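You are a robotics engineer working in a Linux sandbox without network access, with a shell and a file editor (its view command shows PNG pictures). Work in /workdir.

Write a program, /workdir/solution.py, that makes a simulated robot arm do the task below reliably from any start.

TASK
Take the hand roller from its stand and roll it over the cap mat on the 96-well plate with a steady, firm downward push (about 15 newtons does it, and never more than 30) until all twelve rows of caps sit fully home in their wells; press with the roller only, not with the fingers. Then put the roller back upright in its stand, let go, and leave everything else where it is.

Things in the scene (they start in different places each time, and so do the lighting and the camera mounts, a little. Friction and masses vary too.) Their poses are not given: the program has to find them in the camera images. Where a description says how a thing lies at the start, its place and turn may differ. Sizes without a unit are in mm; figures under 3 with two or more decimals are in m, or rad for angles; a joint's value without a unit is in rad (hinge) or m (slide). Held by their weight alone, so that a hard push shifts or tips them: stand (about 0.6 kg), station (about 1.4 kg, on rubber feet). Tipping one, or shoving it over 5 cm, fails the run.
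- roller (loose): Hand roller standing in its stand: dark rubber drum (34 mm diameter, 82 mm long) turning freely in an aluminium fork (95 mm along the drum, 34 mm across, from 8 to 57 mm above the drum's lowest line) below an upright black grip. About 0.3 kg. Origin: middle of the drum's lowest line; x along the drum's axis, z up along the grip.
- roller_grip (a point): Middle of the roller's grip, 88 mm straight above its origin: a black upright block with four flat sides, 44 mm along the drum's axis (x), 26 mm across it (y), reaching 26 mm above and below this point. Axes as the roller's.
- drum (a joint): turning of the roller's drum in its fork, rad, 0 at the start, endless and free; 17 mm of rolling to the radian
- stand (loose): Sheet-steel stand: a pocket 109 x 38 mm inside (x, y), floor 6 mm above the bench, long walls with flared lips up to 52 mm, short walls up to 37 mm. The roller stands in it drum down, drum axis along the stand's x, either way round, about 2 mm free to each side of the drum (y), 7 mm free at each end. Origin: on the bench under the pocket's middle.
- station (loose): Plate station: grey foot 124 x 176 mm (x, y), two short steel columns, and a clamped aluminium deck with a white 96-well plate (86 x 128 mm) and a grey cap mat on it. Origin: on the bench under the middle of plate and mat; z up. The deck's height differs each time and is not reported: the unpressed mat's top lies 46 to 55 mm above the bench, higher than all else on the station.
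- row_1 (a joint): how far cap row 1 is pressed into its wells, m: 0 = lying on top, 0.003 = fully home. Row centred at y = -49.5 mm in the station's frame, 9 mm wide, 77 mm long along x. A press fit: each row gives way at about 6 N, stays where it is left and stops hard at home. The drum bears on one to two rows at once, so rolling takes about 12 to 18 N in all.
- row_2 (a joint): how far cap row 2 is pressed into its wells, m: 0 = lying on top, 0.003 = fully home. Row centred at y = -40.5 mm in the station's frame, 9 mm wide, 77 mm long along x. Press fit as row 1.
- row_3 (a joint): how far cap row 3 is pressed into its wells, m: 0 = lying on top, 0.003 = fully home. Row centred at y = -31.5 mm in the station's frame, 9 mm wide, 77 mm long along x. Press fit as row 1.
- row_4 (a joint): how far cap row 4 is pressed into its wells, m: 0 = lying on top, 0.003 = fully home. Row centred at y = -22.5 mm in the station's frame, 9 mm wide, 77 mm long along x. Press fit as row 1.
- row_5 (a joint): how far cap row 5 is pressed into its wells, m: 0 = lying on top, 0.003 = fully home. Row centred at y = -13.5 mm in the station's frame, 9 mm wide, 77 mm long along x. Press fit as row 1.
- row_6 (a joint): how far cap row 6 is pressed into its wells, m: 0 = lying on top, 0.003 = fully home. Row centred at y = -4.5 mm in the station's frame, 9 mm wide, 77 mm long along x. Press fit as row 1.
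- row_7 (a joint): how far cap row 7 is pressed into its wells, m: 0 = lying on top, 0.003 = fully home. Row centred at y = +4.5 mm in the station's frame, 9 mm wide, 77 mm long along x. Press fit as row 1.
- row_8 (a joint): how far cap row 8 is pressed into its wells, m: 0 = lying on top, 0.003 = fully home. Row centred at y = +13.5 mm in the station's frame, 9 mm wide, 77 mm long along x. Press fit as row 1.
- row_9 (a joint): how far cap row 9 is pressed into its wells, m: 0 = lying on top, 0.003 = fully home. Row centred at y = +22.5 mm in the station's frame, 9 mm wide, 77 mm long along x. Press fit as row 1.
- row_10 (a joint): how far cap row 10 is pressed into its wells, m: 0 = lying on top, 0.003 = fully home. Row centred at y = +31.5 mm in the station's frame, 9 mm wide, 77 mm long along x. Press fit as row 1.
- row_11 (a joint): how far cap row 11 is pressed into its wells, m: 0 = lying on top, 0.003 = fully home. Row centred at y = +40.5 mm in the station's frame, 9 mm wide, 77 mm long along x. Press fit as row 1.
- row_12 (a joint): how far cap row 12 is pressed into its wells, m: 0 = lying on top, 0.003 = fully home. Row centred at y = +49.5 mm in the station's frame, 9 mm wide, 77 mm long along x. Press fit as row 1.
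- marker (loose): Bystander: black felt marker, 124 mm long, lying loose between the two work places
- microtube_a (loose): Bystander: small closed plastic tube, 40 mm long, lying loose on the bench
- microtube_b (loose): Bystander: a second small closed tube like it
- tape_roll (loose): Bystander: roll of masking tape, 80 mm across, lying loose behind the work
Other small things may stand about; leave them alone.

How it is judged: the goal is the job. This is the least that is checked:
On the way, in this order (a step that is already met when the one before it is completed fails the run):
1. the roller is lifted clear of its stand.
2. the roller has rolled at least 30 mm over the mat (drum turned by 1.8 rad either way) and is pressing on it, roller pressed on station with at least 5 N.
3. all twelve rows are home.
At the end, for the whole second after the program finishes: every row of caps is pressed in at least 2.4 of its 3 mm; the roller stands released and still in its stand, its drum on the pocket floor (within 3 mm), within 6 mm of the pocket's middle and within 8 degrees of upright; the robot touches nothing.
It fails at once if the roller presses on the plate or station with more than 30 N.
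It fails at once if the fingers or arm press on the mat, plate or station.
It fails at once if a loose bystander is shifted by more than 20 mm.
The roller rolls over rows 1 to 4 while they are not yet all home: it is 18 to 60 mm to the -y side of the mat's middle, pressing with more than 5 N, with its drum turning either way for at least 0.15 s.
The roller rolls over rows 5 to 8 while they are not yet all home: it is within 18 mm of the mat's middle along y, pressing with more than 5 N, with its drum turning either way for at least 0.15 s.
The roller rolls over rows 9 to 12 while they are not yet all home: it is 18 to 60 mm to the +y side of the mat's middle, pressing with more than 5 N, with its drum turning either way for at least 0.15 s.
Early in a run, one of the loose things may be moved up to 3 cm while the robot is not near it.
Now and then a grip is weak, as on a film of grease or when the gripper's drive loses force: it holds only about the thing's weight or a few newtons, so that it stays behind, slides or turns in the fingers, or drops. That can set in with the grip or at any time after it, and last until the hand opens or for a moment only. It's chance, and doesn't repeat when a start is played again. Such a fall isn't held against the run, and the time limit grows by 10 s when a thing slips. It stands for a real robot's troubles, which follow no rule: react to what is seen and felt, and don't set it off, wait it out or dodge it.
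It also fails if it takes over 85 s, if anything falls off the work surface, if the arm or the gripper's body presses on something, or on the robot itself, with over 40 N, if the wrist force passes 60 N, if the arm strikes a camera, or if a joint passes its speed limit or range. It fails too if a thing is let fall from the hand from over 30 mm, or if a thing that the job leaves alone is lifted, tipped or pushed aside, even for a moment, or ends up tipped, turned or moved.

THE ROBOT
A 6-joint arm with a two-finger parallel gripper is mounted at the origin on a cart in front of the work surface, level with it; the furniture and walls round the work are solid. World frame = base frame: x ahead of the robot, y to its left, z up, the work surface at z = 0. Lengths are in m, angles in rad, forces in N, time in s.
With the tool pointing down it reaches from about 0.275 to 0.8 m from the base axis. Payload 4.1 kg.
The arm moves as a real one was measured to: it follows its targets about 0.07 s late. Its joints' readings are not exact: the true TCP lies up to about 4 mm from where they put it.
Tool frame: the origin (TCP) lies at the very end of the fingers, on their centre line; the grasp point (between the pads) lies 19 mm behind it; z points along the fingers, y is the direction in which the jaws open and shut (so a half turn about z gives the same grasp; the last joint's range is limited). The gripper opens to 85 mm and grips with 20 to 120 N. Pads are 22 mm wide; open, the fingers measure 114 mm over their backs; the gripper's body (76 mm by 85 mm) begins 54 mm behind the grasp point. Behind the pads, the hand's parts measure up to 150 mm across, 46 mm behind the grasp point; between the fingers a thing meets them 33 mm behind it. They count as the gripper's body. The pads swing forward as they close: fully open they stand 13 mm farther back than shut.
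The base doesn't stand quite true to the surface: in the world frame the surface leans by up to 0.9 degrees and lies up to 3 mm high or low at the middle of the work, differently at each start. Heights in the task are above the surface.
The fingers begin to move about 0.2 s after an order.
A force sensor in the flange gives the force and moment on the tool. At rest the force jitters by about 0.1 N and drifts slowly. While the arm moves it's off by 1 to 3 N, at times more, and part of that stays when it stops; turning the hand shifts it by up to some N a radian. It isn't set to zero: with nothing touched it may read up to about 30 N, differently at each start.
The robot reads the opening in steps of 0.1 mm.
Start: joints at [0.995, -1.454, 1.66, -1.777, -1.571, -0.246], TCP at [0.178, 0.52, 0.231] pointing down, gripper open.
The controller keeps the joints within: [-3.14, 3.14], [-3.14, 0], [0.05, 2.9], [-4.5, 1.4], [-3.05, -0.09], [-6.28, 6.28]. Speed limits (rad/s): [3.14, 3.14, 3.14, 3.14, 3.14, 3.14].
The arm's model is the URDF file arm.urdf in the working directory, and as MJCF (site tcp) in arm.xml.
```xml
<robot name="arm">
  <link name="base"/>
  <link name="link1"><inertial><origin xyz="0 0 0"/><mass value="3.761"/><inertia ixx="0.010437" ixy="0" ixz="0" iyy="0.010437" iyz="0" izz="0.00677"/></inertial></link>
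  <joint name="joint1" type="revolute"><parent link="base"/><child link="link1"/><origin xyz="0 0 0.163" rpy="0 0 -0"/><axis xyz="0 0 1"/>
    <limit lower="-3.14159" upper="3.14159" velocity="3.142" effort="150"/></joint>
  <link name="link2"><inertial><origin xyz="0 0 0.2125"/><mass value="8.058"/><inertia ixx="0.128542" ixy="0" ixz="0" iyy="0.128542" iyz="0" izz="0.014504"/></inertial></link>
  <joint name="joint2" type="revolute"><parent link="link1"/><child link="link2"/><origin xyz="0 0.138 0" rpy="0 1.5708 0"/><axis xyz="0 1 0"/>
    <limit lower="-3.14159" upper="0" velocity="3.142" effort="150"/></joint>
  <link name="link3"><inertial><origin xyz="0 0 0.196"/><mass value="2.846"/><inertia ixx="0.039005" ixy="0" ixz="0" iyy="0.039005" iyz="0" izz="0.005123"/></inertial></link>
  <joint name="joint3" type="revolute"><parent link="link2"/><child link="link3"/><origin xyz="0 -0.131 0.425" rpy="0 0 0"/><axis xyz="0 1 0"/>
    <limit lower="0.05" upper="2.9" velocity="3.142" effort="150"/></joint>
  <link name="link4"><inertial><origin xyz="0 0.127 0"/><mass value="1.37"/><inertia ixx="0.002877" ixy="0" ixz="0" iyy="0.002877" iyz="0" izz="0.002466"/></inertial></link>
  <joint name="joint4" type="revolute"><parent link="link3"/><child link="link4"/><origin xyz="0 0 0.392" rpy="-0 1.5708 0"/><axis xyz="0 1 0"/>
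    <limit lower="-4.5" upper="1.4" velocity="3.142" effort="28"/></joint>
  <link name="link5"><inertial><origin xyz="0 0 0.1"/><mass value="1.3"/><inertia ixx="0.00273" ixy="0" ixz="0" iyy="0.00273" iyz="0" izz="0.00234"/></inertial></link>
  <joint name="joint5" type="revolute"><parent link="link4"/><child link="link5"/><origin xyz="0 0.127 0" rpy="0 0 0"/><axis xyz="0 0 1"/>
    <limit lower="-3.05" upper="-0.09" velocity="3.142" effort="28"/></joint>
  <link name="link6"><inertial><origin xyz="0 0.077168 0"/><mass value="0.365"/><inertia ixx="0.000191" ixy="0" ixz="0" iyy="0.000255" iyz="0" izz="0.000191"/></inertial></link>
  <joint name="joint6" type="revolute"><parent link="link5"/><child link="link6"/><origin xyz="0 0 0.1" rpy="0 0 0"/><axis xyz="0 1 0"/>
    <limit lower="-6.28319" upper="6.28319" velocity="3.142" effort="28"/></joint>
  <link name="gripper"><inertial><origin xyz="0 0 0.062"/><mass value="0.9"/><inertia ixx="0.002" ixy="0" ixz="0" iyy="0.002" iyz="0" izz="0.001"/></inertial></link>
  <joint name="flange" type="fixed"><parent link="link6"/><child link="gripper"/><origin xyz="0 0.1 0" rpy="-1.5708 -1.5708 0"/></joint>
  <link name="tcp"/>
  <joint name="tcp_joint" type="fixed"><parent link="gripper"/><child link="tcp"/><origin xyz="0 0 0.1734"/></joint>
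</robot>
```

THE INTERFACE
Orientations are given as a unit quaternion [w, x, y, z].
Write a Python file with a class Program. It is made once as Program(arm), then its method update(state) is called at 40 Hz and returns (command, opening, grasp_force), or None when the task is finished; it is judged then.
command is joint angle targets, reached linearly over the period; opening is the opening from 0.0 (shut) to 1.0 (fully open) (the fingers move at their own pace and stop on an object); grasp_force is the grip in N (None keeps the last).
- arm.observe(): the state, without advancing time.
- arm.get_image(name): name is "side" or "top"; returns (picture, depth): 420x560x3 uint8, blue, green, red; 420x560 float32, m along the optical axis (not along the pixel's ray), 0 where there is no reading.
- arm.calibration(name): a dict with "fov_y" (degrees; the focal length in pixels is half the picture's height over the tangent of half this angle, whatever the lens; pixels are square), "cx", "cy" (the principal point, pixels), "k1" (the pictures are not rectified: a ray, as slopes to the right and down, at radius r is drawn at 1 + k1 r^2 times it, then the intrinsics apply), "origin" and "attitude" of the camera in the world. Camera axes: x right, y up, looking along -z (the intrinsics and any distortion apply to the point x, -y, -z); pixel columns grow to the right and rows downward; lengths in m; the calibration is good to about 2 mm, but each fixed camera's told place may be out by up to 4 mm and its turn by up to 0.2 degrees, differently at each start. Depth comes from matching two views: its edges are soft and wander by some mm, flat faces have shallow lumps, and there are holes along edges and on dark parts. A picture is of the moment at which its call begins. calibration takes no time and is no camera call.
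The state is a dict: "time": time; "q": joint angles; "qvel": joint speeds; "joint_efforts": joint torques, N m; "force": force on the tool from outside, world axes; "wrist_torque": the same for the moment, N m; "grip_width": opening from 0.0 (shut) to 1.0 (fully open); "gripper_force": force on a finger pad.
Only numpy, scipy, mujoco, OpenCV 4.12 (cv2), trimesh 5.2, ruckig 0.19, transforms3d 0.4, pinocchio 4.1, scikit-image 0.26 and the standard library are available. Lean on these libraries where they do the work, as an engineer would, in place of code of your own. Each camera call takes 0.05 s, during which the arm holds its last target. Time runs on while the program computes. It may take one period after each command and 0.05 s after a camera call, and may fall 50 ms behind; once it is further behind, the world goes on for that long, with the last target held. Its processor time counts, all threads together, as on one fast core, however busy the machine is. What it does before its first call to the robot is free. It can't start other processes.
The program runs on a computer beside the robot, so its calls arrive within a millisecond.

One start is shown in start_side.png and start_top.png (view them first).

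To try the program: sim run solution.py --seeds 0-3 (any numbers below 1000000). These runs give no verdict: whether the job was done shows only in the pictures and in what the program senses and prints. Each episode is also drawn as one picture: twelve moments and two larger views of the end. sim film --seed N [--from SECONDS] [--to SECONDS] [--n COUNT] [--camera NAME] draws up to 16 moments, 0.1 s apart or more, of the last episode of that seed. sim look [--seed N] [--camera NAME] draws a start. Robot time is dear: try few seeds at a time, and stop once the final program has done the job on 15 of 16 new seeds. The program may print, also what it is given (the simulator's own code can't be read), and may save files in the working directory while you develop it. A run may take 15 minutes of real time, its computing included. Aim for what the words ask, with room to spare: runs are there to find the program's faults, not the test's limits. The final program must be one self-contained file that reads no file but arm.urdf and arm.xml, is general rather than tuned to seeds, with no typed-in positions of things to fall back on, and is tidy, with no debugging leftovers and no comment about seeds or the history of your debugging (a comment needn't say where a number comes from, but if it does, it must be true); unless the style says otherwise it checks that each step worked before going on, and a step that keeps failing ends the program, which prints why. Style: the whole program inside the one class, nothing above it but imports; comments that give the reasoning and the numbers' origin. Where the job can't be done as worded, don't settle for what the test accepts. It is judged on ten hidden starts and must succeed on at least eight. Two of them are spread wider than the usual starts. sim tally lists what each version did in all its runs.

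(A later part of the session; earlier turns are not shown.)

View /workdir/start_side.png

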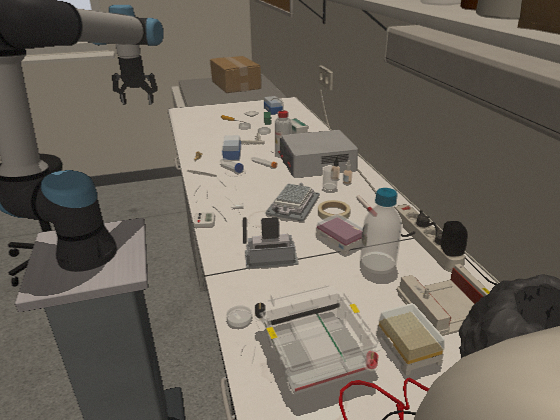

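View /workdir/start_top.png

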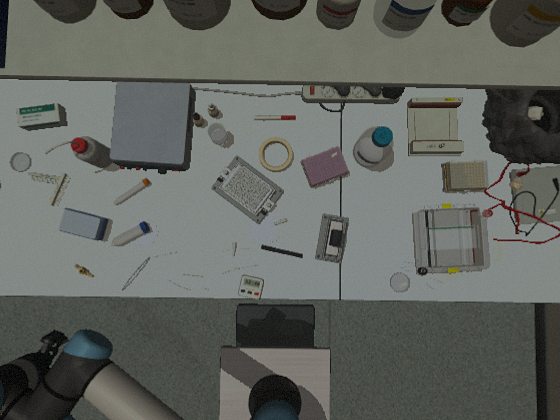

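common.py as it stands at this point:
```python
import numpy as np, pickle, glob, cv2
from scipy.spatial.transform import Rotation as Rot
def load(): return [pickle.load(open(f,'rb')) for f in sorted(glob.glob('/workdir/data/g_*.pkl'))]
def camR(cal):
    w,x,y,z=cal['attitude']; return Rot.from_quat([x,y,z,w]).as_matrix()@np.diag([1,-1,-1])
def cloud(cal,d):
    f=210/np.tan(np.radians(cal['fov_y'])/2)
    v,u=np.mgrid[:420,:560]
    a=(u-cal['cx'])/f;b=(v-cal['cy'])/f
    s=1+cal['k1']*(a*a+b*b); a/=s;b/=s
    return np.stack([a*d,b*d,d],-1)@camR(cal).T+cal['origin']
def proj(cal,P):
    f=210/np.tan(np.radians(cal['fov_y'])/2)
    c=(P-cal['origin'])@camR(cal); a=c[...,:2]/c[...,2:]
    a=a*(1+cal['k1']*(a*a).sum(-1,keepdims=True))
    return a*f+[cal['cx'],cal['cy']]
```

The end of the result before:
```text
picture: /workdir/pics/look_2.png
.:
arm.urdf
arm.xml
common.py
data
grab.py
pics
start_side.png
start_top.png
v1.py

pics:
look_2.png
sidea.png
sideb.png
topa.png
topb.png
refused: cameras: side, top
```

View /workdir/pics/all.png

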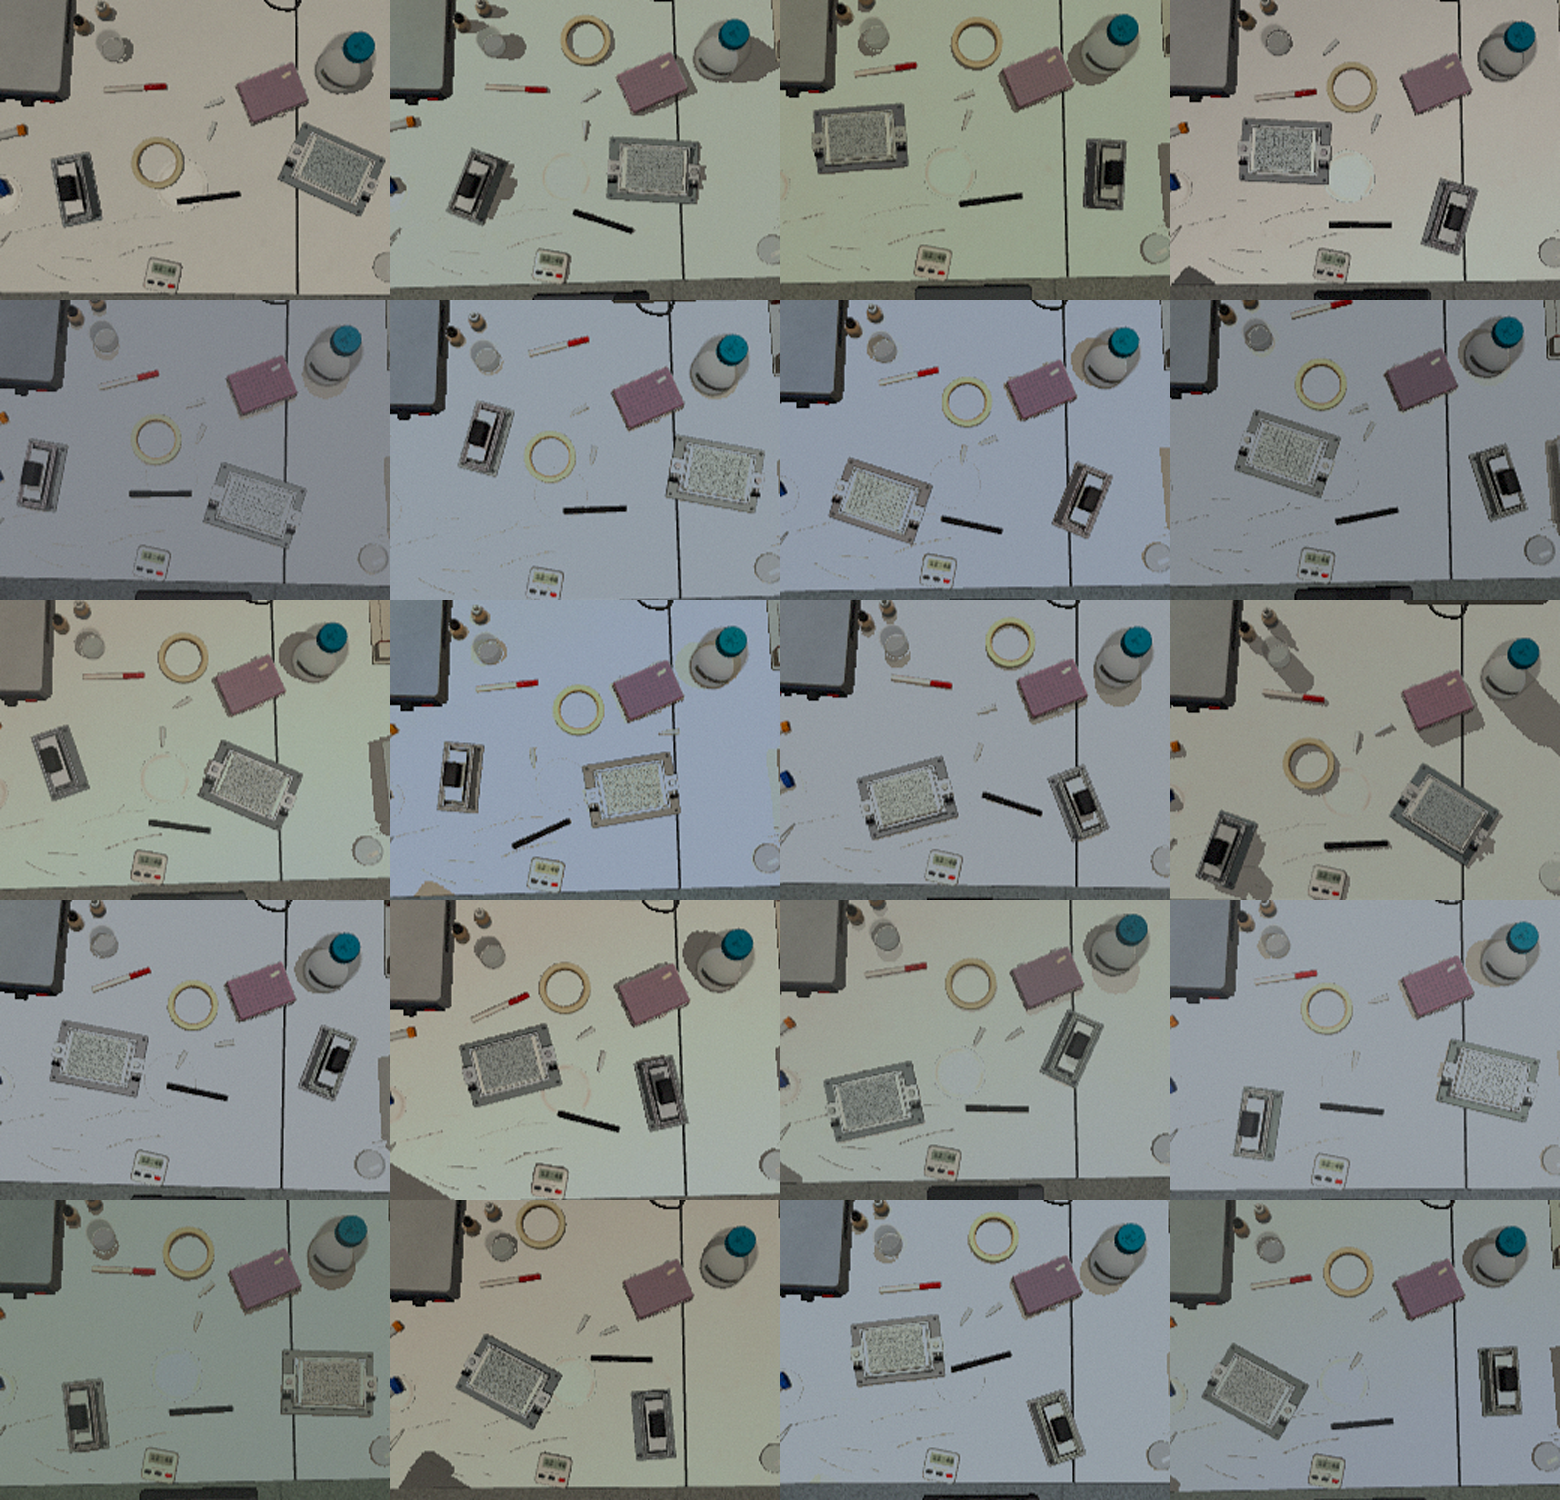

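```bash
cd /workdir; cat > det.py <<'E'
from common import *
from scipy import ndimage as ni
def avg(d,c):
    im=np.mean([x[0] for x in d[c]],0).astype('f4'); dd=np.stack([x[1] for x in d[c]]); n=(dd>0).sum(0)
    return im,np.where(n>0,dd.sum(0)/np.maximum(n,1),0)
def plane(P):
    m=(P[...,0]>.33)&(P[...,0]<.8)&(abs(P[...,1])<.45)&(abs(P[...,2])<.03); Q=P[m]
    A=np.c_[Q[:,:2]-[.5,0],np.ones(len(Q))]; c=np.array([0,0,np.median(Q[:,2])])
    for t in (.012,.008,.005,.004,.004):
        k=abs(A@c-Q[:,2])<t; c=np.linalg.lstsq(A[k],Q[k,2],rcond=None)[0]
    return c
G=.003;X0=.25;Y0=-.48;NX=200;NY=320
def hmap(P,pl,de):
    Q=P[de>0]; h=Q[:,2]-(Q[:,:2]-[.5,0])@pl[:2]-pl[2]
    i=np.round((Q[:,0]-X0)/G).astype(int);j=np.round((Q[:,1]-Y0)/G).astype(int)
    k=(i>=0)&(i<NX)&(j>=0)&(j<NY)&(h<.3)&(h>-.03)
    H=np.full((NX,NY),-1,'f4'); np.maximum.at(H,(i[k],j[k]),h[k])
    idx=ni.distance_transform_edt(H<-.5,return_distances=False,return_indices=True)
    return H[tuple(idx)]
def templ(boxes,yaw,margin):
    n=42; a,b=np.mgrid[-n:n+1,-n:n+1]*G
    x=a*np.cos(yaw)+b*np.sin(yaw);y=-a*np.sin(yaw)+b*np.cos(yaw)
    T=np.zeros(x.shape,'f4')
    for hx,hy,z in boxes: T[(abs(x)<hx)&(abs(y)<hy)]=z
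    M=((abs(x)<boxes[0][0]+margin)&(abs(y)<boxes[0][1]+margin)).astype('f4')
    return cv2.GaussianBlur(T,(0,0),1.2),M
ST=[(.062,.088,.012),(.02,.086,.03),(.045,.066,.048)]
RO=[(.065,.035,.005),(.057,.025,.048),(.048,.017,.063),(.022,.013,.12)]
def match(H,boxes):
    best=[]
    Hp=np.pad(H,42)
    for yaw in np.radians(np.arange(-90,90,6)):
        T,M=templ(boxes,yaw,.008)
        r=(cv2.matchTemplate(Hp*Hp,M,cv2.TM_CCORR)-2*cv2.matchTemplate(Hp,T*M,cv2.TM_CCORR)+(T*T*M).sum())/M.sum()
        best.append(r)
    B=np.array(best);out=[]
    for _ in range(2):
        k,i,j=np.unravel_index(B.argmin(),B.shape); out.append((X0+i*G,Y0+j*G,np.radians(-90+6*k),np.sqrt(B[k,i,j])))
        B[:,max(i-20,0):i+20,max(j-20,0):j+20]=1
    return out
if __name__=='__main__':
  np.set_printoptions(precision=4,suppress=True,linewidth=200)
  res=[]
  for d in load():
    im,de=avg(d,'top');P=cloud(d['top_cal'],de);pl=plane(P);H=hmap(P,pl,de)
    s=match(H,ST);r=match(H,RO)
    im2,de2=avg(d,'side');pl2=plane(cloud(d['side_cal'],de2))
    print(pl,pl2,np.array(s[0]),np.array(s[1])[[0,1,3]],np.array(r[0]),np.array(r[1])[3:])
    res.append((pl,s[0],r[0]))
  pickle.dump(res,open('det.pkl','wb'))
E
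time python3 det.py
cat > v3.py <<'E'
from det import *
D=load();res=pickle.load(open('det.pkl','rb'))
for name,k,sz in (('st',1,45),('ro',2,36)):
 for cam in('top','side'):
  t=[]
  for d,r in list(zip(D,res))[:12]:
    u,v=proj(d[cam+'_cal'],np.array([r[k][0],r[k][1],.03 if k==1 else .06])).astype(int)
    im=avg(d,cam)[0][v-sz:v+sz,u-sz:u+sz]; im=im*230/np.percentile(im,98)
    t.append(cv2.resize(im,(450,450),interpolation=cv2.INTER_CUBIC))
  cv2.imwrite(f'pics/{name}_{cam}.png',np.vstack([np.hstack(t[i:i+4]) for i in range(0,12,4)]))
E
python3 v3.py
```

View /workdir/pics/ro_top.png

View /workdir/pics/ro_side.png

View /workdir/pics/st_top.png

View /workdir/pics/st_side.png

```text
[-0.0012  0.0087  0.0093] [-0.0008  0.0082  0.0014] [ 0.538  -0.252  -0.4189  0.0053] [ 0.682  -0.126   0.0149] [0.496  0.249  0.3142 0.0104] [0.0229]
[0.0039 0.0123 0.0014] [0.005  0.0138 0.005 ] [ 0.511  -0.129   0.      0.0048] [ 0.685  -0.132   0.0117] [ 0.49    0.219  -0.4189  0.0111] [0.0242]
[-0.011   0.0016  0.0056] [-0.0121 -0.0022  0.0019] [0.568  0.216  0.     0.0048] [ 0.676  -0.129   0.0125] [ 0.49   -0.261   0.      0.0113] [0.0225]
[ 0.0137  0.002  -0.0081] [ 0.0155 -0.0008 -0.0056] [ 0.556   0.165  -0.1047  0.0052] [ 0.682  -0.135   0.0125] [ 0.415  -0.165  -0.3142  0.0102] [0.0234]
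[-0.0082  0.0025  0.0042] [-0.0078  0.0033  0.007 ] [ 0.445  -0.129  -0.3142  0.0069] [ 0.682  -0.132   0.0109] [ 0.496   0.297  -0.2094  0.012 ] [0.0244]
[-0.0126 -0.0027 -0.0014] [-0.01   -0.0002  0.0029] [ 0.526  -0.261  -0.2094  0.0059] [ 0.679  -0.132   0.0123] [ 0.613   0.186  -0.3142  0.0122] [0.0254]
[-0.0015  0.0121 -0.005 ] [0.0013 0.0161 0.0051] [ 0.466   0.186  -0.3142  0.0067] [ 0.679  -0.129   0.0139] [ 0.46   -0.216  -0.4189  0.0103] [0.0236]
[0.0109 0.0126 0.0002] [0.0073 0.0143 0.0018] [ 0.547   0.132  -0.4189  0.005 ] [ 0.685  -0.132   0.0137] [ 0.481  -0.285   0.3142  0.0115] [0.0243]
[-0.0091  0.0097  0.0029] [-0.0092  0.0071  0.0007] [ 0.484  -0.129  -0.4189  0.0049] [ 0.679  -0.126   0.0134] [0.541  0.252  0.3142 0.0124] [0.0228]
[-0.005   0.0005 -0.0006] [-0.0073 -0.0055 -0.0007] [ 0.487  -0.099   0.1047  0.0054] [ 0.679  -0.132   0.0125] [ 0.523   0.24   -0.1047  0.0128] [0.0238]
[-0.008  -0.0058 -0.0036] [-0.0127 -0.0026 -0.0004] [0.469  0.15   0.3142 0.0052] [ 0.688  -0.132   0.0123] [ 0.463  -0.186   0.3142  0.0133] [0.0241]
[ 0.0034 -0.0045 -0.0013] [ 0.0063 -0.0016 -0.0009] [ 0.454  -0.15   -0.5236  0.0047] [ 0.676  -0.132   0.0122] [ 0.382   0.273  -0.3142  0.0115] [0.0223]
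[ 0.012  -0.005   0.0049] [ 0.0115 -0.0074  0.0032] [ 0.541   0.183  -0.2094  0.0054] [ 0.679  -0.126   0.0133] [ 0.541  -0.273  -0.3142  0.012 ] [0.0227]
[ 0.0056 -0.0059 -0.0004] [ 0.0078 -0.0037 -0.0045] [0.55   0.15   0.2094 0.0054] [ 0.676  -0.123   0.0142] [ 0.487  -0.141   0.1047  0.0102] [0.0219]
[-0.0057  0.0047  0.0036] [-0.011   0.0068  0.0024] [0.451  0.207  0.2094 0.005 ] [ 0.682  -0.129   0.0118] [ 0.55   -0.186  -0.4189  0.0101] [0.0243]
[ 0.0012  0.0127 -0.0037] [ 0.0008  0.0106 -0.0056] [ 0.499  -0.228  -0.2094  0.0059] [ 0.682  -0.129   0.0118] [ 0.418   0.219  -0.1047  0.0131] [0.0232]
[ 0.0019  0.0125 -0.006 ] [ 0.0027  0.009  -0.0029] [ 0.475  -0.255  -0.1047  0.0069] [ 0.679  -0.129   0.0122] [0.421  0.222  0.     0.0143] [0.0237]
[ 0.0139  0.0049 -0.0013] [0.0101 0.0056 0.0033] [ 0.505   0.168  -0.5236  0.0062] [ 0.682  -0.126   0.0129] [ 0.415  -0.12    0.      0.0103] [0.022]
[ 0.0009 -0.0085  0.004 ] [-0.0027 -0.0075  0.0044] [0.553  0.156  0.1047 0.0054] [ 0.679  -0.132   0.0122] [ 0.397  -0.156   0.3142  0.011 ] [0.0254]
[ 0.0113  0.0088 -0.0107] [0.01   0.0075 0.0039] [ 0.49    0.222  -0.5236  0.0059] [ 0.685  -0.126   0.0121] [ 0.499  -0.27    0.      0.0117] [0.0231]

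real	0m9.274s
user	0m11.266s
sys	0m0.456s
[ WARN:0@0.834] global loadsave.cpp:1063 imwrite_ Unsupported depth image for selected encoder is fallbacked to CV_8U.
```

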